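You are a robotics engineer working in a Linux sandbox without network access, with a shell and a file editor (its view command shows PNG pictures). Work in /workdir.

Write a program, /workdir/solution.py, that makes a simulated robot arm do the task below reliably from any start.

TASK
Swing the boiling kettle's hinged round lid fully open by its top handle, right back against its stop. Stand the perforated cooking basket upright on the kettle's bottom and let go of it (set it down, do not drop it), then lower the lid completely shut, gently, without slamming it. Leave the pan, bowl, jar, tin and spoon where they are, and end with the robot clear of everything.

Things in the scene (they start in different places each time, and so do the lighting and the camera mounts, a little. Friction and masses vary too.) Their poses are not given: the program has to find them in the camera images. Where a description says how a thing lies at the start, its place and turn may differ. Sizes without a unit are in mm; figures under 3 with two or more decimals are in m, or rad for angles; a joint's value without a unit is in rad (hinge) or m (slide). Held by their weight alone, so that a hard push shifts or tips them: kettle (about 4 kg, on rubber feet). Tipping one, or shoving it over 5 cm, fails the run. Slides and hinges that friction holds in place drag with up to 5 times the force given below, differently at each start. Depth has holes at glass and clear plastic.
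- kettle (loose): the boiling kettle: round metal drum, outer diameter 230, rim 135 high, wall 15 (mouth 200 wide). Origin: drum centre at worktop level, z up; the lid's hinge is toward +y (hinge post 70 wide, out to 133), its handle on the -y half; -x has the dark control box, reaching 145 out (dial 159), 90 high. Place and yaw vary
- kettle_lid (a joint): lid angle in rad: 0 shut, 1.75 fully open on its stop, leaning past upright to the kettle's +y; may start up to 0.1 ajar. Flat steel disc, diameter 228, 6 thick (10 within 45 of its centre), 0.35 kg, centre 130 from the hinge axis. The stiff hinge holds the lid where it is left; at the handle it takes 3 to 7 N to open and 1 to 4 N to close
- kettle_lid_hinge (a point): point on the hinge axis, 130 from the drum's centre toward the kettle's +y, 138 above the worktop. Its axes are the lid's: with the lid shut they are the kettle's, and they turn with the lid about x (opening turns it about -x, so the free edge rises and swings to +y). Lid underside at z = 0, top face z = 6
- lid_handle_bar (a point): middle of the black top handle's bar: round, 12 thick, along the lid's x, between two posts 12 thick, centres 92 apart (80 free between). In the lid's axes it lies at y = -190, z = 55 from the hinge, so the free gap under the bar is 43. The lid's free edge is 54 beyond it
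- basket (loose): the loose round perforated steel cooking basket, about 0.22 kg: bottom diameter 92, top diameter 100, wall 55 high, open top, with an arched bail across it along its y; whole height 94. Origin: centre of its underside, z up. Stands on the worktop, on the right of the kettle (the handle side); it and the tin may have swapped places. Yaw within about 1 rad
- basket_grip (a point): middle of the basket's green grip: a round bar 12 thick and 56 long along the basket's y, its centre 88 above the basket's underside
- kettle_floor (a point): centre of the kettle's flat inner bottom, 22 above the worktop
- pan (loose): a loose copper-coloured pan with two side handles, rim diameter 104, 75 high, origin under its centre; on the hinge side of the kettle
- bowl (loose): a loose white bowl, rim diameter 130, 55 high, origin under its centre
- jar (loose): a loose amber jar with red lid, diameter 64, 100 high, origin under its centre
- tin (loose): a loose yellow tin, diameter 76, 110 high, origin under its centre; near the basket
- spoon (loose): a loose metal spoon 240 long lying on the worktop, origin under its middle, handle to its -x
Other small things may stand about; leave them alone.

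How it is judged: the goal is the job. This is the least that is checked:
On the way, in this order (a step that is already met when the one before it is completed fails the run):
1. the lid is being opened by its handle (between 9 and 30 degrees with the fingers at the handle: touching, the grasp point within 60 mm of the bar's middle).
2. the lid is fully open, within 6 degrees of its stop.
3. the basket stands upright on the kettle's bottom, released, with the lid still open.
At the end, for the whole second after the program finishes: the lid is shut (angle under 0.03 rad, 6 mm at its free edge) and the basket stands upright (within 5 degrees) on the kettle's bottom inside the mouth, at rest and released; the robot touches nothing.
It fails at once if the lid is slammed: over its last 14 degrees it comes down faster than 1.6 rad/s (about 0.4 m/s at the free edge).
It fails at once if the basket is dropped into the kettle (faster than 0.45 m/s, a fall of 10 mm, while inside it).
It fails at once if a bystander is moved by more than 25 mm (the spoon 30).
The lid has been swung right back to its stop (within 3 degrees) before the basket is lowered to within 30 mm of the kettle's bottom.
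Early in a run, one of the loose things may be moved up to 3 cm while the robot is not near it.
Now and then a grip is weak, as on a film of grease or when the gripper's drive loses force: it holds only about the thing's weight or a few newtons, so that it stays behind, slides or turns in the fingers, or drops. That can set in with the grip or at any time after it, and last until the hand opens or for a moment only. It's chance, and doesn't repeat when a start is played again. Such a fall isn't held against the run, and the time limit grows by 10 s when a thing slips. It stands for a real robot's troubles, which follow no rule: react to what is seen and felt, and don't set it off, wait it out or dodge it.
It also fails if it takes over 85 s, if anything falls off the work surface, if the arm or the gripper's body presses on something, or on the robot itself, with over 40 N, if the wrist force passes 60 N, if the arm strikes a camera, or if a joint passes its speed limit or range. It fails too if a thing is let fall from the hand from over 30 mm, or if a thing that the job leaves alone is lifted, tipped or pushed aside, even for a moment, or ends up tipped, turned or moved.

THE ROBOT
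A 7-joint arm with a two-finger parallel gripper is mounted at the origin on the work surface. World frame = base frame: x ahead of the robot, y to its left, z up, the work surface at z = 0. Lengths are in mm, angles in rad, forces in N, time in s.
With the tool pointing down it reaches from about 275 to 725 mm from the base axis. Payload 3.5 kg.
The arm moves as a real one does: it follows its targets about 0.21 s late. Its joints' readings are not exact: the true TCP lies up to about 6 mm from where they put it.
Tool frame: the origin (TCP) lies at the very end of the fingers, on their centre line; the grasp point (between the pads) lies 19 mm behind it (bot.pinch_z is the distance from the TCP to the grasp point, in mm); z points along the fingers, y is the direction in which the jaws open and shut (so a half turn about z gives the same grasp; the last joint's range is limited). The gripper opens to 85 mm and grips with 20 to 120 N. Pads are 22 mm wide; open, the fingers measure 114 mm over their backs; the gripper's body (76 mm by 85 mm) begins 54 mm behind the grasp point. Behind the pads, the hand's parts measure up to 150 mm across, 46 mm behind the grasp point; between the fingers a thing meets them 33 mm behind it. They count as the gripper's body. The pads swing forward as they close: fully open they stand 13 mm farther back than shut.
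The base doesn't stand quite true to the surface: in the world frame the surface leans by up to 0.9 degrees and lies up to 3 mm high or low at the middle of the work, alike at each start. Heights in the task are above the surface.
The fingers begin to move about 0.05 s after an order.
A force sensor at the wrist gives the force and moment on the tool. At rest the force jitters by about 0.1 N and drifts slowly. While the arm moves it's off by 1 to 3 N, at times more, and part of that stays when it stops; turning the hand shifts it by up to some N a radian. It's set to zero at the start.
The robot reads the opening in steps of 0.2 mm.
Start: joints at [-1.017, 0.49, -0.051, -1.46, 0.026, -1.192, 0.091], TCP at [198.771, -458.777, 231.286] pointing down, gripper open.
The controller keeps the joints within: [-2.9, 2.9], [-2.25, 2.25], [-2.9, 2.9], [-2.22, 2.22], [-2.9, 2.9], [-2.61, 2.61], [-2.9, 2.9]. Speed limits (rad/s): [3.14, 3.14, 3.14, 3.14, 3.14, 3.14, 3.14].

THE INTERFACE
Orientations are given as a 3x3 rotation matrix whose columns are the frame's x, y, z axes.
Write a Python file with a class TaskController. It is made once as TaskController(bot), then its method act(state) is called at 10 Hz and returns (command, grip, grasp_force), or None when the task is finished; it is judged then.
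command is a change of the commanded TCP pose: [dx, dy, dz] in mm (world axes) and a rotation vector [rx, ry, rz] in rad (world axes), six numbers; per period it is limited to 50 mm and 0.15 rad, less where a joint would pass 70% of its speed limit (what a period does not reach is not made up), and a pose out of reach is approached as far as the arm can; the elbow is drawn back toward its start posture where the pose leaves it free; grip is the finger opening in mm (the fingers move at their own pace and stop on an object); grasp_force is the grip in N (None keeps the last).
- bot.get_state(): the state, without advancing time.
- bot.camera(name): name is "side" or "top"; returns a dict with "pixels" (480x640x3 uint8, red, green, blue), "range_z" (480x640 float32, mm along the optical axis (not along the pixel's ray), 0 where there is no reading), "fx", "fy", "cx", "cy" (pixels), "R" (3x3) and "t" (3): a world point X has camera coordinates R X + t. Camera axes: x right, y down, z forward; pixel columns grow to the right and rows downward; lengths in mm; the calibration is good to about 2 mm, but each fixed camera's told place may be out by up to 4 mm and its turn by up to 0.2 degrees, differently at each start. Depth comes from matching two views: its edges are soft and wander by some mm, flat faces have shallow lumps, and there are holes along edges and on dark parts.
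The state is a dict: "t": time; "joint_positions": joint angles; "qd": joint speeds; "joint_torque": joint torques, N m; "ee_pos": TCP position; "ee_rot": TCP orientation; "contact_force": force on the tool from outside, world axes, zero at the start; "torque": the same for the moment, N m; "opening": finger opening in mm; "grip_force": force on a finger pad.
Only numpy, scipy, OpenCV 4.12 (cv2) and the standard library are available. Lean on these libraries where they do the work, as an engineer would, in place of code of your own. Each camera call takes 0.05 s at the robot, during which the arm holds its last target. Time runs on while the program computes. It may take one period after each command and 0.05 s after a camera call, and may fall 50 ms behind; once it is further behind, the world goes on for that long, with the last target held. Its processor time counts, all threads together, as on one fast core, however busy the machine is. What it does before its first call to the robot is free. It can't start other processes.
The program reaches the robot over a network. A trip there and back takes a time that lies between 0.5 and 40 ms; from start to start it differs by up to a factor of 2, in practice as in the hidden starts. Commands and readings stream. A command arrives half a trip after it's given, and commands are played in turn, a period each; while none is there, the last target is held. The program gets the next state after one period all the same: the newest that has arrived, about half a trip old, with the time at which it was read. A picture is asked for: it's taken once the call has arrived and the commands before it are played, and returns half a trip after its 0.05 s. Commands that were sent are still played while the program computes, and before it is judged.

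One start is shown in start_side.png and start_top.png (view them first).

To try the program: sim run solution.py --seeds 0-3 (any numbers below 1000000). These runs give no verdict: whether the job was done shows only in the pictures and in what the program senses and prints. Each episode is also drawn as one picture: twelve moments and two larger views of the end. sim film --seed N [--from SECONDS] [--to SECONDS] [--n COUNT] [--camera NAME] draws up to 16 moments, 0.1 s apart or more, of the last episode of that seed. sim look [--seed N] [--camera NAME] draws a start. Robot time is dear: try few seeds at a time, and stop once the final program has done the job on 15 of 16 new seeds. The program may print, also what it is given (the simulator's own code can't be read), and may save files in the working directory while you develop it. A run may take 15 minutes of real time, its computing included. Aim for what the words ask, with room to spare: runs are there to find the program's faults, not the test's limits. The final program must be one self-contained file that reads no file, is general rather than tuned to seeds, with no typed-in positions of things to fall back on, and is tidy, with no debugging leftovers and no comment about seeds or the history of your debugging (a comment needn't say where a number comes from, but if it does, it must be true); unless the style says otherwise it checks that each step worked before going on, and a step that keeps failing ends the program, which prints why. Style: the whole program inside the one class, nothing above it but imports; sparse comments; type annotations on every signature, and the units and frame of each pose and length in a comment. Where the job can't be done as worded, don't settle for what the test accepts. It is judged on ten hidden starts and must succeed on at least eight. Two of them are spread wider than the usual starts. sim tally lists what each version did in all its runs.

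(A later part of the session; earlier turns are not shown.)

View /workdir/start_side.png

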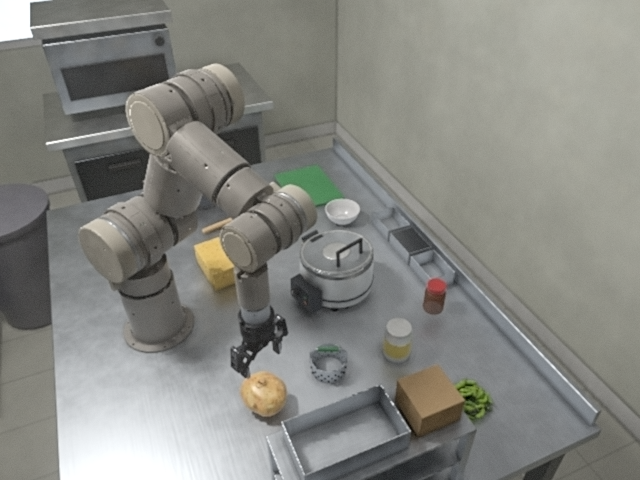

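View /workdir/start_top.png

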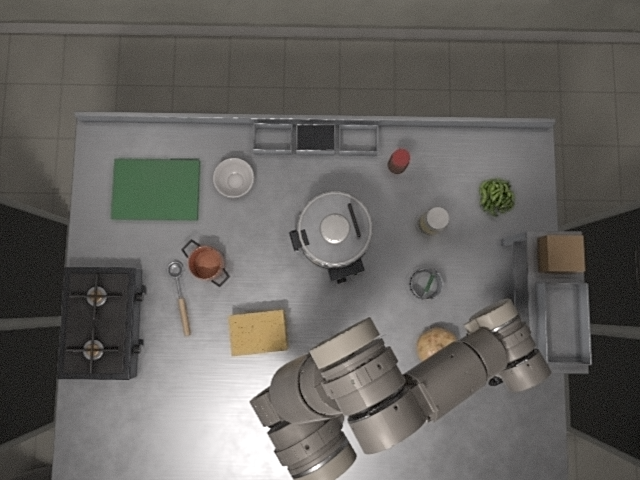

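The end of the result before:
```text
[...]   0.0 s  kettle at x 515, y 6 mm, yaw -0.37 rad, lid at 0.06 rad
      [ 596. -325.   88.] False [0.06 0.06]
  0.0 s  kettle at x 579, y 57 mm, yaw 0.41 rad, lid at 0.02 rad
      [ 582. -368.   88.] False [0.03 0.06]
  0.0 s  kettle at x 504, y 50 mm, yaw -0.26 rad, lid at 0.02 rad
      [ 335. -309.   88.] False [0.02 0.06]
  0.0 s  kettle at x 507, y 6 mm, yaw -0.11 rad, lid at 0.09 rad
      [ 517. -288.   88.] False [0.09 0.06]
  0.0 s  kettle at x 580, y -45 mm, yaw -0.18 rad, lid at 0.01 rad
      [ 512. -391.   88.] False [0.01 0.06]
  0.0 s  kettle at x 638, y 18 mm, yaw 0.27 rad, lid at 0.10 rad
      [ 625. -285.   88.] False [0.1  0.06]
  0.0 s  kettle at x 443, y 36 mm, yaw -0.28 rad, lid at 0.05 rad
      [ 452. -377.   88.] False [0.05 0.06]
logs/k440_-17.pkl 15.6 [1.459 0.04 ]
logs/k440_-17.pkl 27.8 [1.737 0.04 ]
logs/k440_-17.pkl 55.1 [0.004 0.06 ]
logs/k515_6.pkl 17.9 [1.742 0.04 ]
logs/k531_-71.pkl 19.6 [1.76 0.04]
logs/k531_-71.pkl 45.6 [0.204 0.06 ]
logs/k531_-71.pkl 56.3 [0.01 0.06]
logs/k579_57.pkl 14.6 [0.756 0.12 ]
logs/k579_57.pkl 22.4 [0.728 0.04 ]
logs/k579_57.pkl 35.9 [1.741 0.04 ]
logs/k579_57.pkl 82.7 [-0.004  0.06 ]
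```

```bash
cd /workdir; sim run solution.py --seeds 100-107
```

```text
seed 100: ran (55.91 s, 0.05 s of it while the program computed)
  peaks (forces smoothed over 0.04 s; joint_speed as a share of its limit): {'wrist_N': 18.6, 'joint_speed': 0.37}
  printed:
      0.0 s  kettle at x 590, y -135 mm, yaw -0.43 rad, lid at 0.09 rad
     15.7 s  swing ended at 1.83 rad with 6.4 N, after 2.9 N on the way
     19.4 s  lid seen at 1.74 rad
     35.4 s  basket set down -3 mm from the expected height
     39.0 s  the basket is seen standing in the kettle
     51.4 s  swing ended at -0.02 rad with 10.0 N, after 3.6 N on the way
     54.2 s  lid seen at 0.00 rad
     54.2 s  done
seed 101: ran (52.67 s, 0.05 s of it while the program computed)
  peaks (forces smoothed over 0.04 s; joint_speed as a share of its limit): {'wrist_N': 19.84, 'joint_speed': 0.37}
  printed:
      0.0 s  kettle at x 569, y -91 mm, yaw 0.08 rad, lid at 0.04 rad
      3.6 s  the kettle has moved by 28 mm
     14.6 s  swing ended at 1.75 rad with 8.8 N, after 5.6 N on the way
     18.1 s  lid seen at 1.74 rad
     32.5 s  basket set down -0 mm from the expected height
     36.4 s  the basket is seen standing in the kettle
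     48.2 s  swing ended at -0.00 rad with 12.6 N, after 2.8 N on the way
     50.9 s  lid seen at -0.00 rad
     50.9 s  done
seed 102: ran (53.98 s)
  peaks (forces smoothed over 0.04 s; joint_speed as a share of its limit): {'wrist_N': 17.79, 'joint_speed': 0.35}
  printed:
      0.0 s  kettle at x 540, y -13 mm, yaw -0.16 rad, lid at 0.08 rad
      3.3 s  the kettle has moved by 21 mm
     14.0 s  swing ended at 1.75 rad with 5.8 N, after 2.1 N on the way
     17.5 s  lid seen at 1.76 rad
     34.5 s  basket set down -6 mm from the expected height
     38.5 s  the basket is seen standing in the kettle
     49.5 s  swing ended at 0.02 rad with 7.7 N, after 2.0 N on the way
     52.2 s  lid seen at 0.02 rad
     52.2 s  done
seed 103: ran (65.84 s)
  peaks (forces smoothed over 0.04 s; joint_speed as a share of its limit): {'wrist_N': 16.88, 'joint_speed': 0.3}
  printed:
      0.0 s  kettle at x 612, y -83 mm, yaw 0.32 rad, lid at 0.09 rad
     14.5 s  swing ended at 1.74 rad with 8.2 N, after 4.7 N on the way
     18.3 s  lid seen at 1.76 rad
     27.8 s  the basket slipped out of the fingers
     45.5 s  basket set down -2 mm from the expected height
     49.1 s  the basket is seen standing in the kettle
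     61.2 s  swing ended at -0.01 rad with 8.3 N, after 3.3 N on the way
     64.0 s  lid seen at 0.01 rad
     64.0 s  done
seed 104: ran (55.11 s)
  peaks (forces smoothed over 0.04 s; joint_speed as a share of its limit): {'wrist_N': 18.24, 'joint_speed': 0.36}
  printed:
      0.0 s  kettle at x 516, y -77 mm, yaw -0.33 rad, lid at 0.04 rad
     14.4 s  swing ended at 1.76 rad with 6.2 N, after 2.6 N on the way
     18.1 s  lid seen at 1.75 rad
     35.1 s  basket set down -4 mm from the expected height
     38.7 s  the basket is seen standing in the kettle
     50.5 s  swing ended at -0.00 rad with 7.1 N, after 1.7 N on the way
     53.3 s  lid seen at 0.00 rad
     53.3 s  done
seed 105: ran (54.53 s, 0.05 s of it while the program computed)
  peaks (forces smoothed over 0.04 s; joint_speed as a share of its limit): {'wrist_N': 18.01, 'joint_speed': 0.3}
  printed:
      0.0 s  kettle at x 509, y -11 mm, yaw 0.01 rad, lid at 0.06 rad
     14.6 s  swing ended at 1.76 rad with 7.2 N, after 4.1 N on the way
     18.2 s  lid seen at 1.75 rad
     34.4 s  basket set down -4 mm from the expected height
     38.0 s  the basket is seen standing in the kettle
     49.9 s  swing ended at -0.00 rad with 9.1 N, after 2.7 N on the way
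     52.7 s  lid seen at 0.02 rad
     52.7 s  done
seed 106: ran (53.22 s)
  peaks (forces smoothed over 0.04 s; joint_speed as a share of its limit): {'wrist_N': 20.8, 'joint_speed': 0.28}
  printed:
      0.0 s  kettle at x 659, y -193 mm, yaw -0.05 rad, lid at 0.09 rad
     14.4 s  swing ended at 1.75 rad with 11.7 N, after 8.9 N on the way
     18.1 s  lid seen at 1.74 rad
     33.2 s  basket set down -2 mm from the expected height
     36.7 s  the basket is seen standing in the kettle
     48.7 s  swing ended at -0.00 rad with 13.9 N, after 5.1 N on the way
     51.5 s  lid seen at 0.01 rad
     51.5 s  done
seed 107: ran (54.73 s)
  peaks (forces smoothed over 0.04 s; joint_speed as a share of its limit): {'wrist_N': 20.14, 'joint_speed': 0.31}
  printed:
      0.0 s  kettle at x 516, y -87 mm, yaw 0.21 rad, lid at 0.05 rad
      3.7 s  the kettle has moved by 22 mm
     15.7 s  swing ended at 1.80 rad with 9.3 N, after 6.2 N on the way
     19.3 s  lid seen at 1.76 rad
     34.7 s  basket set down -3 mm from the expected height
     38.4 s  the basket is seen standing in the kettle
     50.2 s  swing ended at 0.00 rad with 8.4 N, after 3.2 N on the way
     53.0 s  lid seen at 0.00 rad
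     53.0 s  done
seed 100 drawn, picture: /workdir/pics/film_43_100.png
seed 101 drawn, picture: /workdir/pics/film_43_101.png
seed 102 drawn, picture: /workdir/pics/film_43_102.png
seed 103 drawn, picture: /workdir/pics/film_43_103.png
seed 104 drawn, picture: /workdir/pics/film_43_104.png
seed 105 drawn, picture: /workdir/pics/film_43_105.png
seed 106 drawn, picture: /workdir/pics/film_43_106.png
seed 107 drawn, picture: /workdir/pics/film_43_107.png
8 run
```

```bash
cd /workdir; sim run solution.py --seeds 108-115 | grep -v drawn; python3 - <<'E'
import cv2,glob,numpy as np
for name,seeds in(('v1.png',range(100,108)),('v2.png',range(108,116))):
    t=[]
    for s in seeds:
        im=cv2.imread(sorted(glob.glob('/workdir/pics/film_*_%d.png'%s))[-1])
        a=cv2.resize(im[450+50:450+170,100:240],(280,240),interpolation=cv2.INTER_CUBIC)
        r=np.hstack([a,im[790:1030,130:490],im[800:1040,790:1100]]);cv2.putText(r,str(s),(3,15),0,.5,(0,255,255));t.append(r)
    cv2.imwrite('/workdir/'+name,np.vstack([np.hstack(t[i:i+2]) for i in range(0,8,2)]))
E
sim tally
```

View /workdir/v1.png

View /workdir/v2.png

```text
seed 108: ran (56.1 s, 0.05 s of it while the program computed)
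  peaks (forces smoothed over 0.04 s; joint_speed as a share of its limit): {'wrist_N': 21.59, 'joint_speed': 0.28}
  printed:
      0.0 s  kettle at x 478, y -53 mm, yaw -0.14 rad, lid at 0.02 rad
      3.4 s  the kettle has moved by 26 mm
     15.2 s  swing ended at 1.78 rad with 6.6 N, after 3.7 N on the way
     18.9 s  lid seen at 1.74 rad
     35.7 s  basket set down -5 mm from the expected height
     39.3 s  the basket is seen standing in the kettle
     51.5 s  swing ended at -0.01 rad with 9.3 N, after 1.1 N on the way
     54.3 s  lid seen at -0.00 rad
     54.3 s  done
seed 109: ran (55.45 s)
  peaks (forces smoothed over 0.04 s; joint_speed as a share of its limit): {'wrist_N': 29.48, 'joint_speed': 0.39}
  printed:
      0.0 s  kettle at x 434, y 23 mm, yaw -0.16 rad, lid at 0.07 rad
     16.2 s  swing ended at 1.85 rad with 6.8 N, after 7.2 N on the way
     19.6 s  lid seen at 1.74 rad
     35.2 s  basket set down -3 mm from the expected height
     39.3 s  the basket is seen standing in the kettle
     50.9 s  swing ended at 0.00 rad with 12.1 N, after 5.0 N on the way
     53.7 s  lid seen at 0.01 rad
     53.7 s  done
seed 110: ran (60.55 s, 0.05 s of it while the program computed)
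  peaks (forces smoothed over 0.04 s; joint_speed as a share of its limit): {'wrist_N': 21.19, 'joint_speed': 0.31}
  printed:
      0.0 s  kettle at x 529, y -15 mm, yaw -0.01 rad, lid at 0.02 rad
      7.1 s  the kettle has moved by 22 mm
      9.2 s  the kettle has moved by 25 mm
     20.8 s  swing ended at 1.79 rad with 5.2 N, after 1.4 N on the way
     24.4 s  lid seen at 1.76 rad
     40.7 s  basket set down -3 mm from the expected height
     44.3 s  the basket is seen standing in the kettle
     56.0 s  swing ended at 0.02 rad with 13.1 N, after 2.6 N on the way
     58.8 s  lid seen at 0.00 rad
     58.8 s  done
seed 111: ran (56.87 s, 0.07 s of it while the program computed)
  peaks (forces smoothed over 0.04 s; joint_speed as a share of its limit): {'wrist_N': 20.5, 'joint_speed': 0.31}
  printed:
      0.0 s  kettle at x 438, y -33 mm, yaw 0.14 rad, lid at 0.09 rad
     16.3 s  swing ended at 1.84 rad with 6.8 N, after 3.1 N on the way
     20.0 s  lid seen at 1.74 rad
     36.7 s  basket set down -4 mm from the expected height
     40.3 s  the basket is seen standing in the kettle
     52.3 s  swing ended at 0.00 rad with 4.0 N, after -0.5 N on the way
     55.1 s  lid seen at 0.02 rad
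     55.1 s  done
seed 112: ran (53.58 s)
  peaks (forces smoothed over 0.04 s; joint_speed as a share of its limit): {'wrist_N': 19.38, 'joint_speed': 0.32}
  printed:
      0.0 s  kettle at x 600, y -72 mm, yaw -0.45 rad, lid at 0.01 rad
     14.8 s  swing ended at 1.77 rad with 7.5 N, after 2.8 N on the way
     18.6 s  lid seen at 1.75 rad
     34.0 s  basket set down -3 mm from the expected height
     37.5 s  the basket is seen standing in the kettle
     49.1 s  swing ended at 0.01 rad with 8.7 N, after 1.8 N on the way
     51.9 s  lid seen at 0.01 rad
     51.9 s  done
seed 113: ran (54.58 s)
  peaks (forces smoothed over 0.04 s; joint_speed as a share of its limit): {'wrist_N': 21.32, 'joint_speed': 0.25}
  printed:
      0.0 s  kettle at x 489, y -28 mm, yaw 0.10 rad, lid at 0.06 rad
     15.2 s  swing ended at 1.79 rad with 6.5 N, after 3.2 N on the way
     18.8 s  lid seen at 1.77 rad
     34.3 s  basket set down -4 mm from the expected height
     37.9 s  the basket is seen standing in the kettle
     50.0 s  swing ended at 0.00 rad with 11.5 N, after 1.3 N on the way
     52.8 s  lid seen at 0.02 rad
     52.8 s  done
seed 114: ran (54.98 s)
  peaks (forces smoothed over 0.04 s; joint_speed as a share of its limit): {'wrist_N': 23.0, 'joint_speed': 0.29}
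  printed:
      0.0 s  kettle at x 458, y -72 mm, yaw 0.17 rad, lid at 0.08 rad
     15.8 s  swing ended at 1.82 rad with 7.1 N, after 3.5 N on the way
     19.4 s  lid seen at 1.76 rad
     34.8 s  basket set down -4 mm from the expected height
     38.3 s  the basket is seen standing in the kettle
     50.4 s  swing ended at -0.00 rad with 11.4 N, after 1.0 N on the way
     53.2 s  lid seen at 0.01 rad
     53.2 s  done
seed 115: ran (55.97 s, 0.05 s of it while the program computed)
  peaks (forces smoothed over 0.04 s; joint_speed as a share of its limit): {'wrist_N': 19.55, 'joint_speed': 0.31}
  printed:
      0.0 s  kettle at x 612, y -138 mm, yaw 0.28 rad, lid at 0.00 rad
     16.0 s  swing ended at 1.79 rad with 5.6 N, after 2.7 N on the way
     19.7 s  lid seen at 1.74 rad
     35.2 s  basket set down -3 mm from the expected height
     38.9 s  the basket is seen standing in the kettle
     51.4 s  swing ended at -0.02 rad with 11.7 N, after 3.6 N on the way
     54.2 s  lid seen at 0.01 rad
     54.2 s  done
8 run
version 1, cap.py: 4 runs, on seeds 0-3; peak wrist force 0 N, highest fall 0 mm, largest shift of a thing to be left alone 0 mm
version 2, ex1.py: 1 runs, on seeds 4; peak wrist force 1 N, highest fall 0 mm, largest shift of a thing to be left alone 0 mm
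version 3, cap.py: 10 runs, on seeds 5-14; peak wrist force 0 N, highest fall 0 mm, largest shift of a thing to be left alone 0 mm
version 4, dev.py: 2 runs, on seeds 0-1; peak wrist force 56 N, highest fall 0 mm, largest shift of a thing to be left alone 0 mm
version 5, dev.py: 4 runs, on seeds 0-3; peak wrist force 1 N, highest fall 0 mm, largest shift of a thing to be left alone 0 mm
version 6, dev.py: 4 runs, on seeds 0-3; peak wrist force 36 N, highest fall 0 mm, largest shift of a thing to be left alone 0 mm
version 7, dev.py: 6 runs, on seeds 1-6; peak wrist force 36 N, highest fall 0 mm, largest shift of a thing to be left alone 0 mm
version 8, devf.py: 4 runs, on seeds 0-3; peak wrist force 24 N, highest fall 140 mm, largest shift of a thing to be left alone 0 mm
version 9, solution.py as it stands: 16 runs, on seeds 100-115; peak wrist force 30 N, highest fall 77 mm, largest shift of a thing to be left alone 0 mm
```

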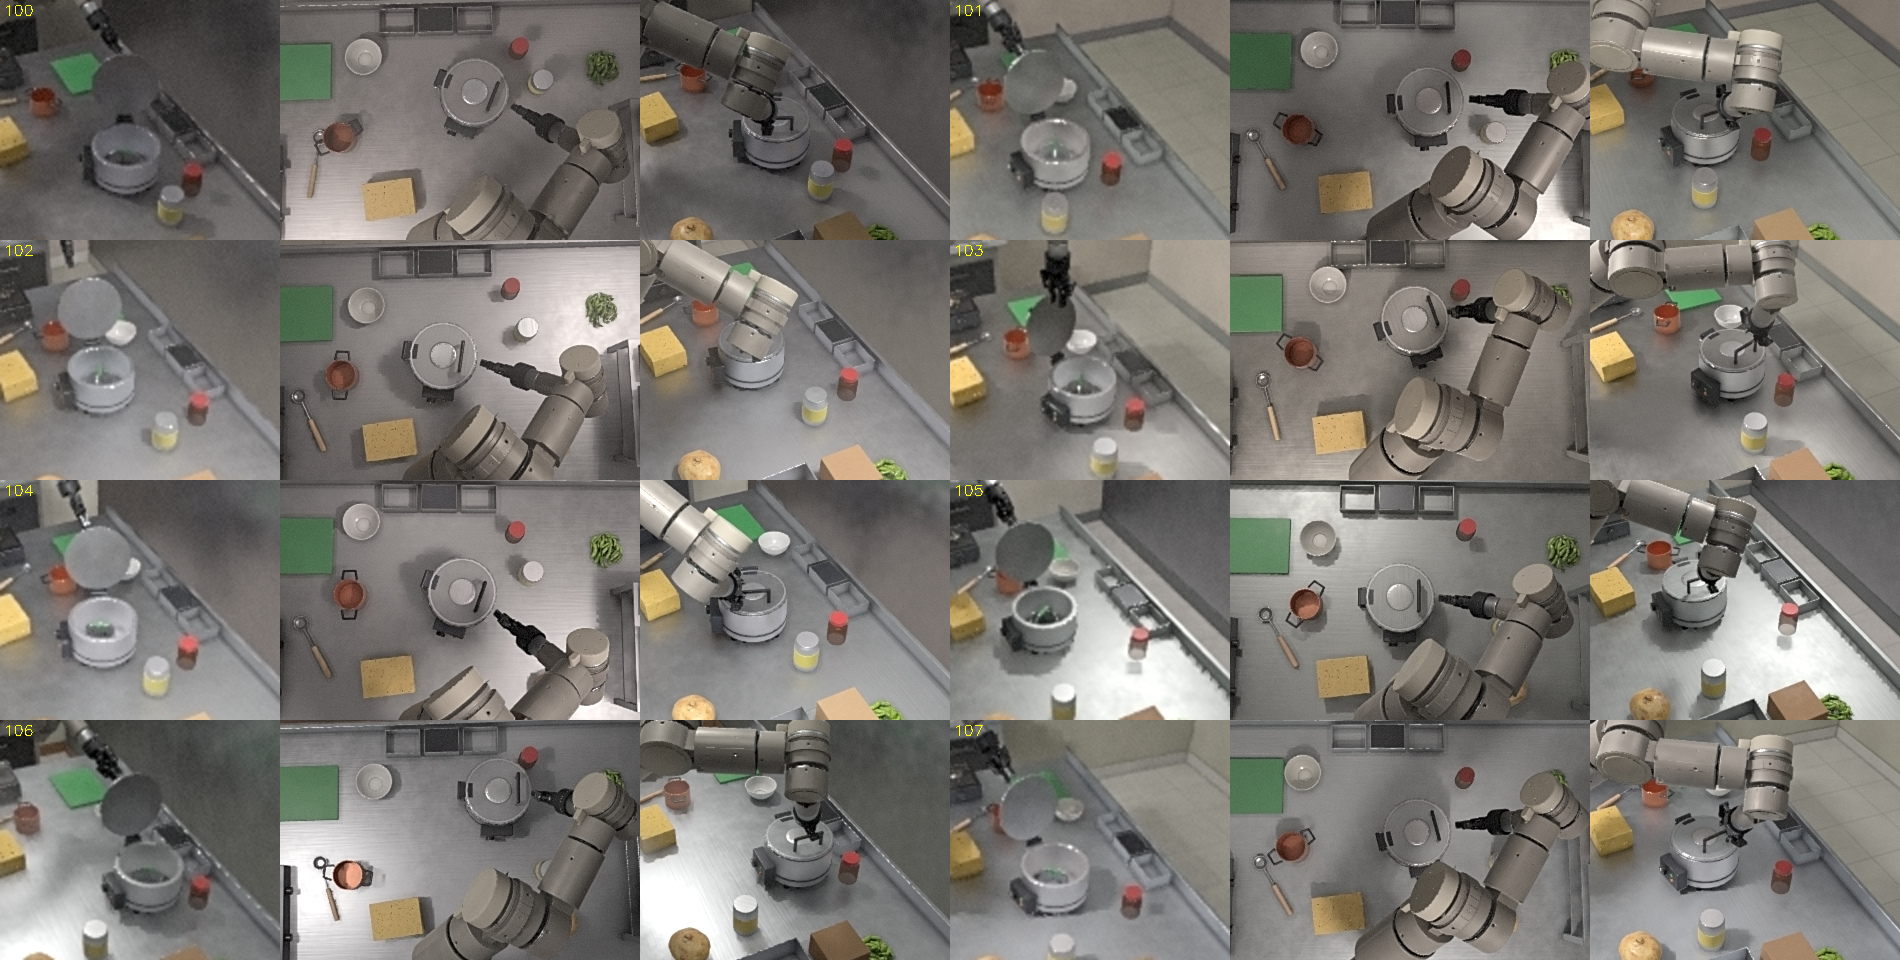

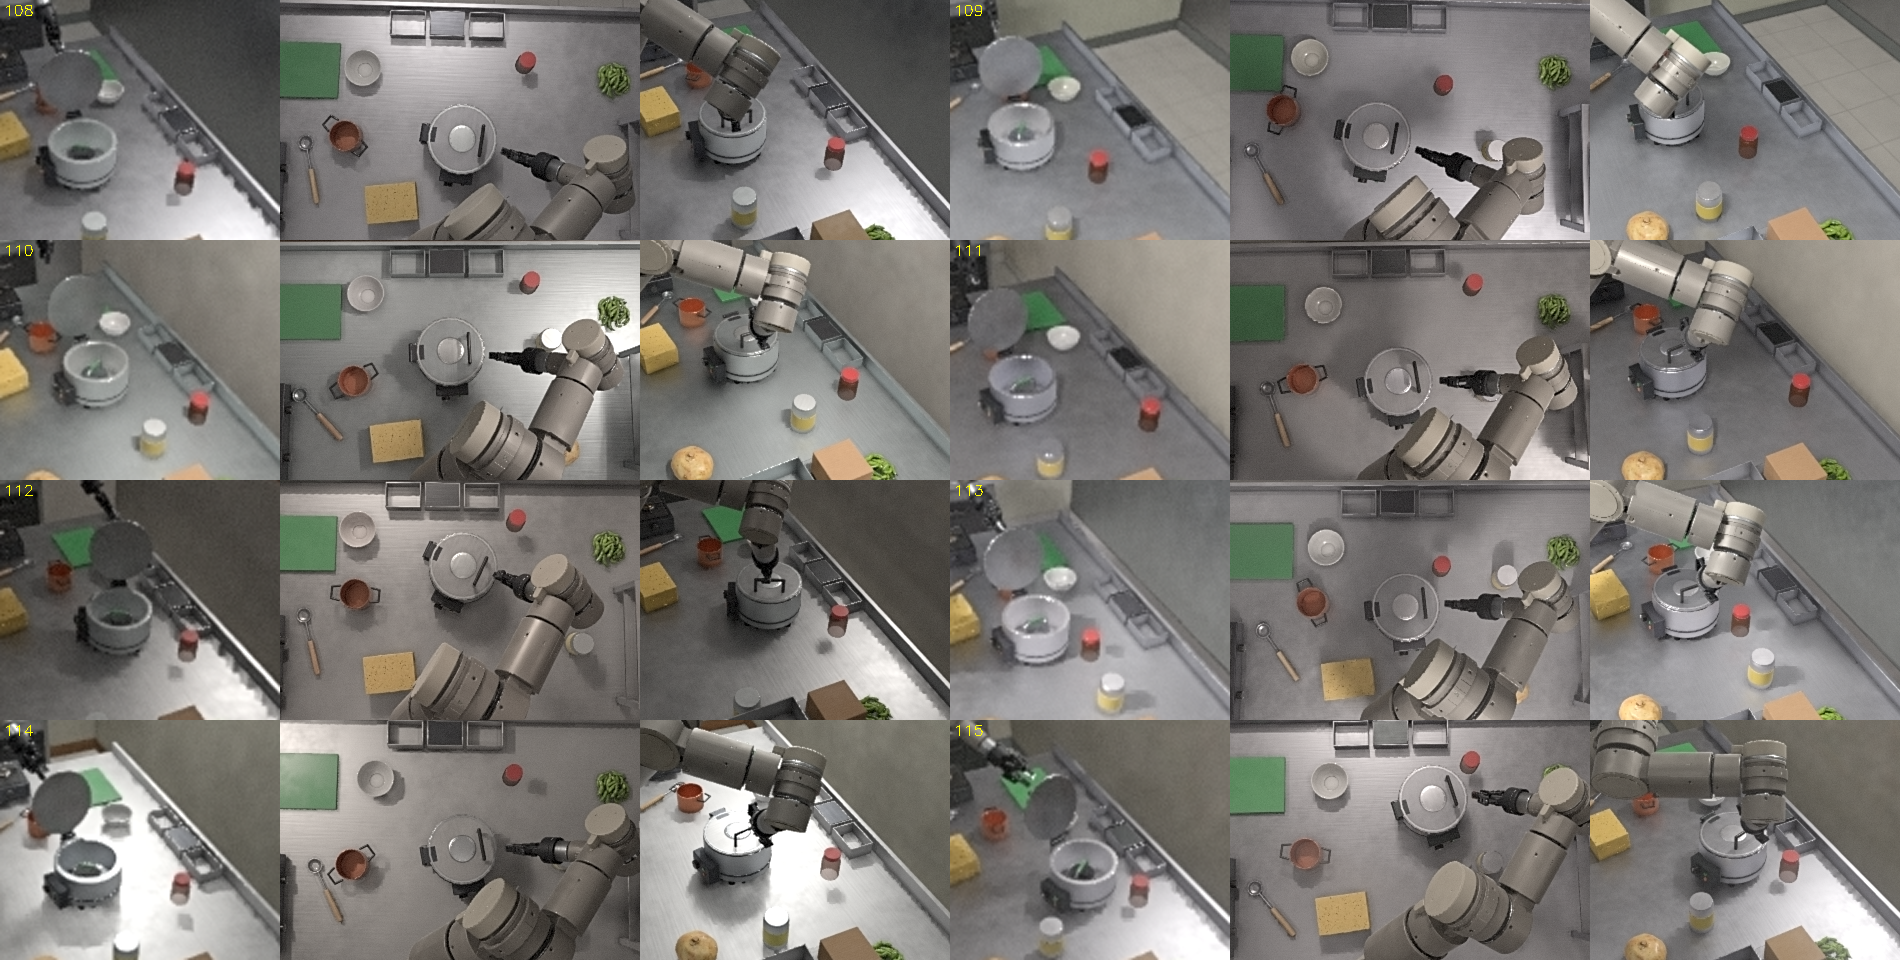

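```bash
cd /workdir; a=$(sim film --seed 103 --from 26.8 --to 28.3 --n 4 --camera side | cut -d' ' -f2); b=$(sim film --seed 109 --from 14.2 --to 17.2 --n 4 --camera side| cut -d' ' -f2); c=$(sim film --seed 110 --from 3 --to 10.5 --n 4 --camera top| cut -d' ' -f2); python3 - $a $b $c <<'E'
import cv2,sys,numpy as np
rows=[]
for f,(x,y,w) in zip(sys.argv[1:],((270,230,170),(210,130,170),(230,160,140))):
    im=cv2.imread(f);t=[]
    for i in range(4):
        X,Y=i%2*600,i//2*450;c=cv2.resize(im[Y+y:Y+y+w,X+x:X+x+w],(440,440),interpolation=cv2.INTER_CUBIC);c[:16,:90]=im[Y:Y+16,X:X+90];c[::110,::4]=(0,0,255);c[::4,::110]=(0,0,255);t.append(c)
    rows.append(np.hstack(t))
cv2.imwrite('v.png',np.vstack(rows))
E
grep -n -i -e seed -e debug -e "open(" solution.py; awk 'length>105' solution.py | wc -l; sim tally | tail -1
```

View /workdir/v.png

```text
0
version 9, solution.py as it stands: 16 runs, on seeds 100-115; peak wrist force 30 N, highest fall 77 mm, largest shift of a thing to be left alone 0 mm
```

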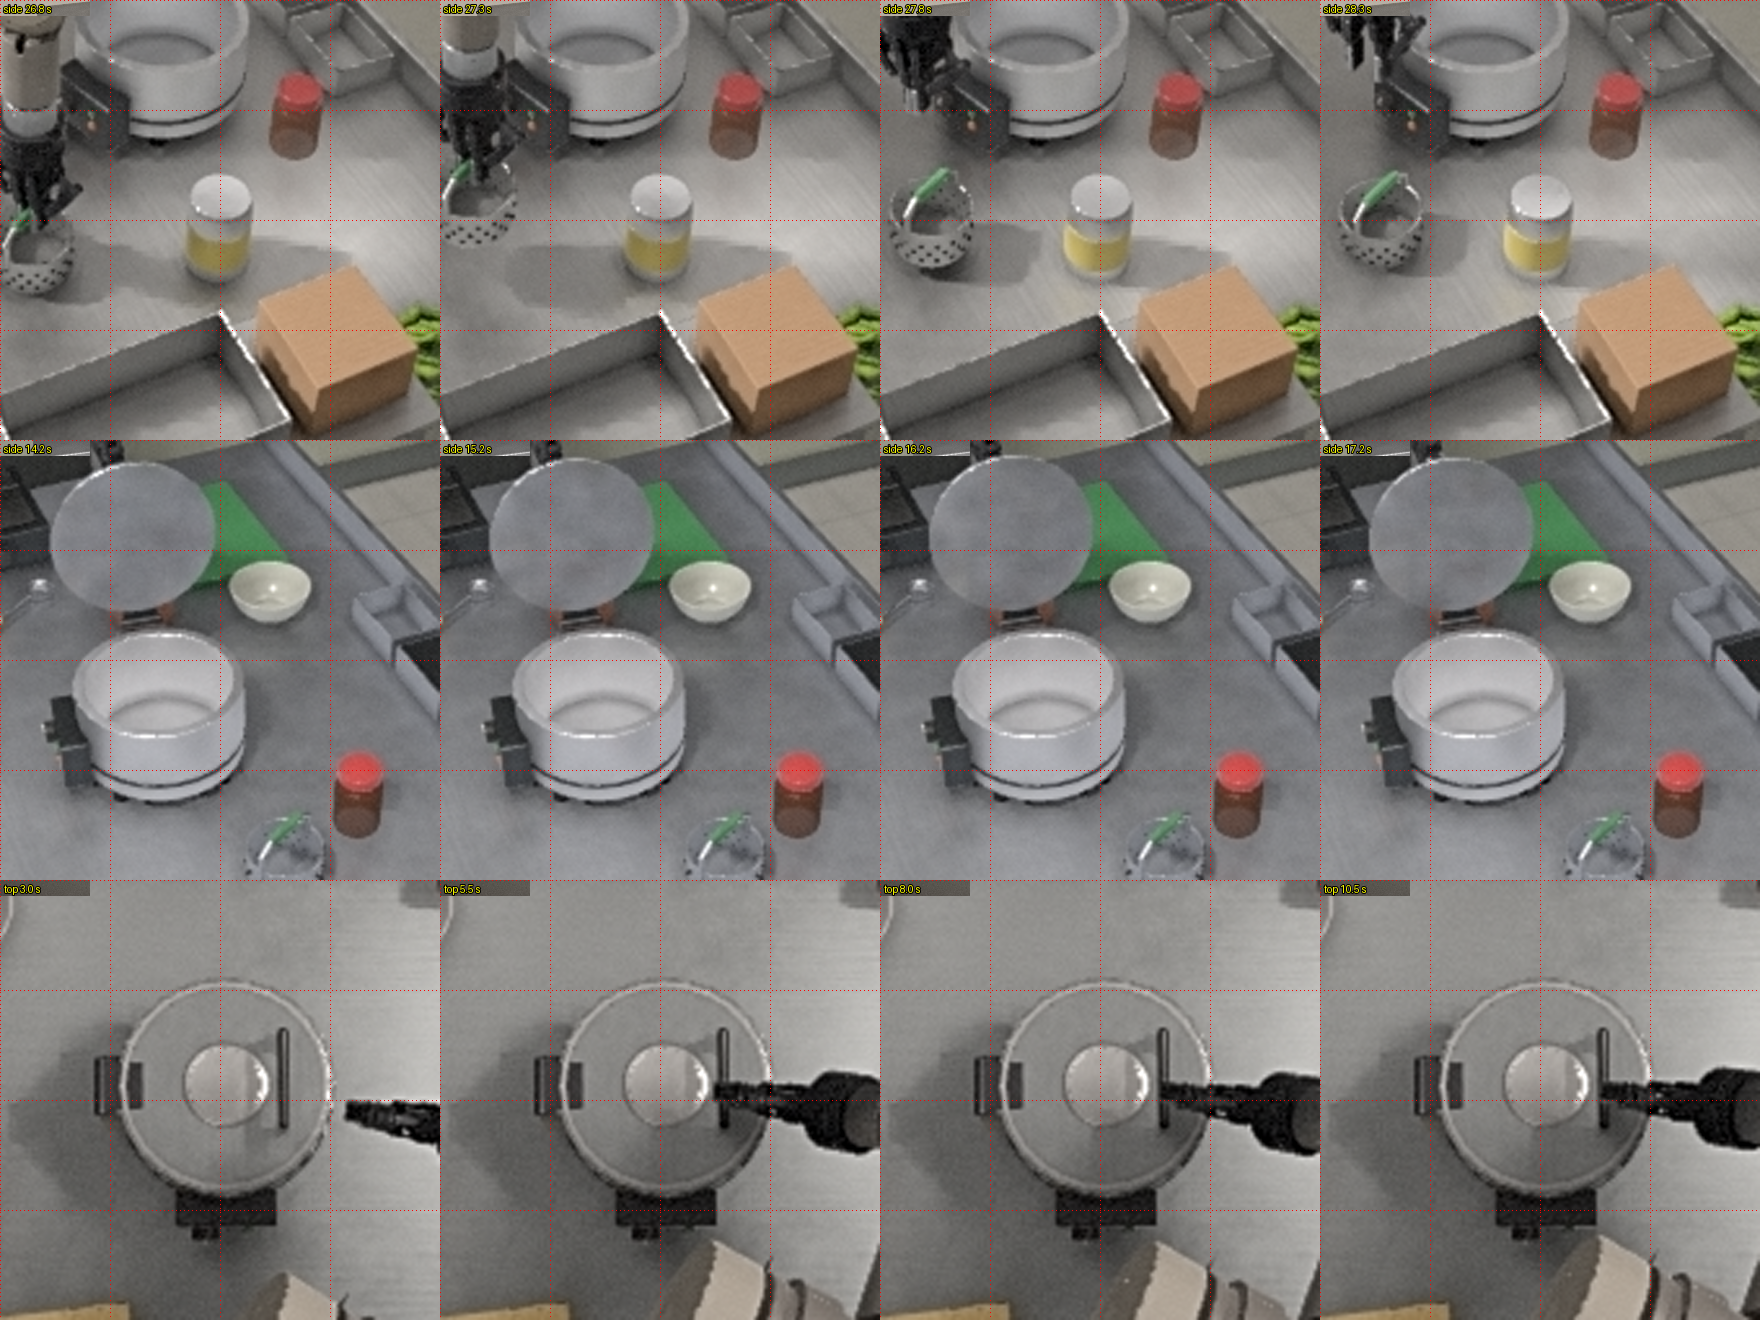

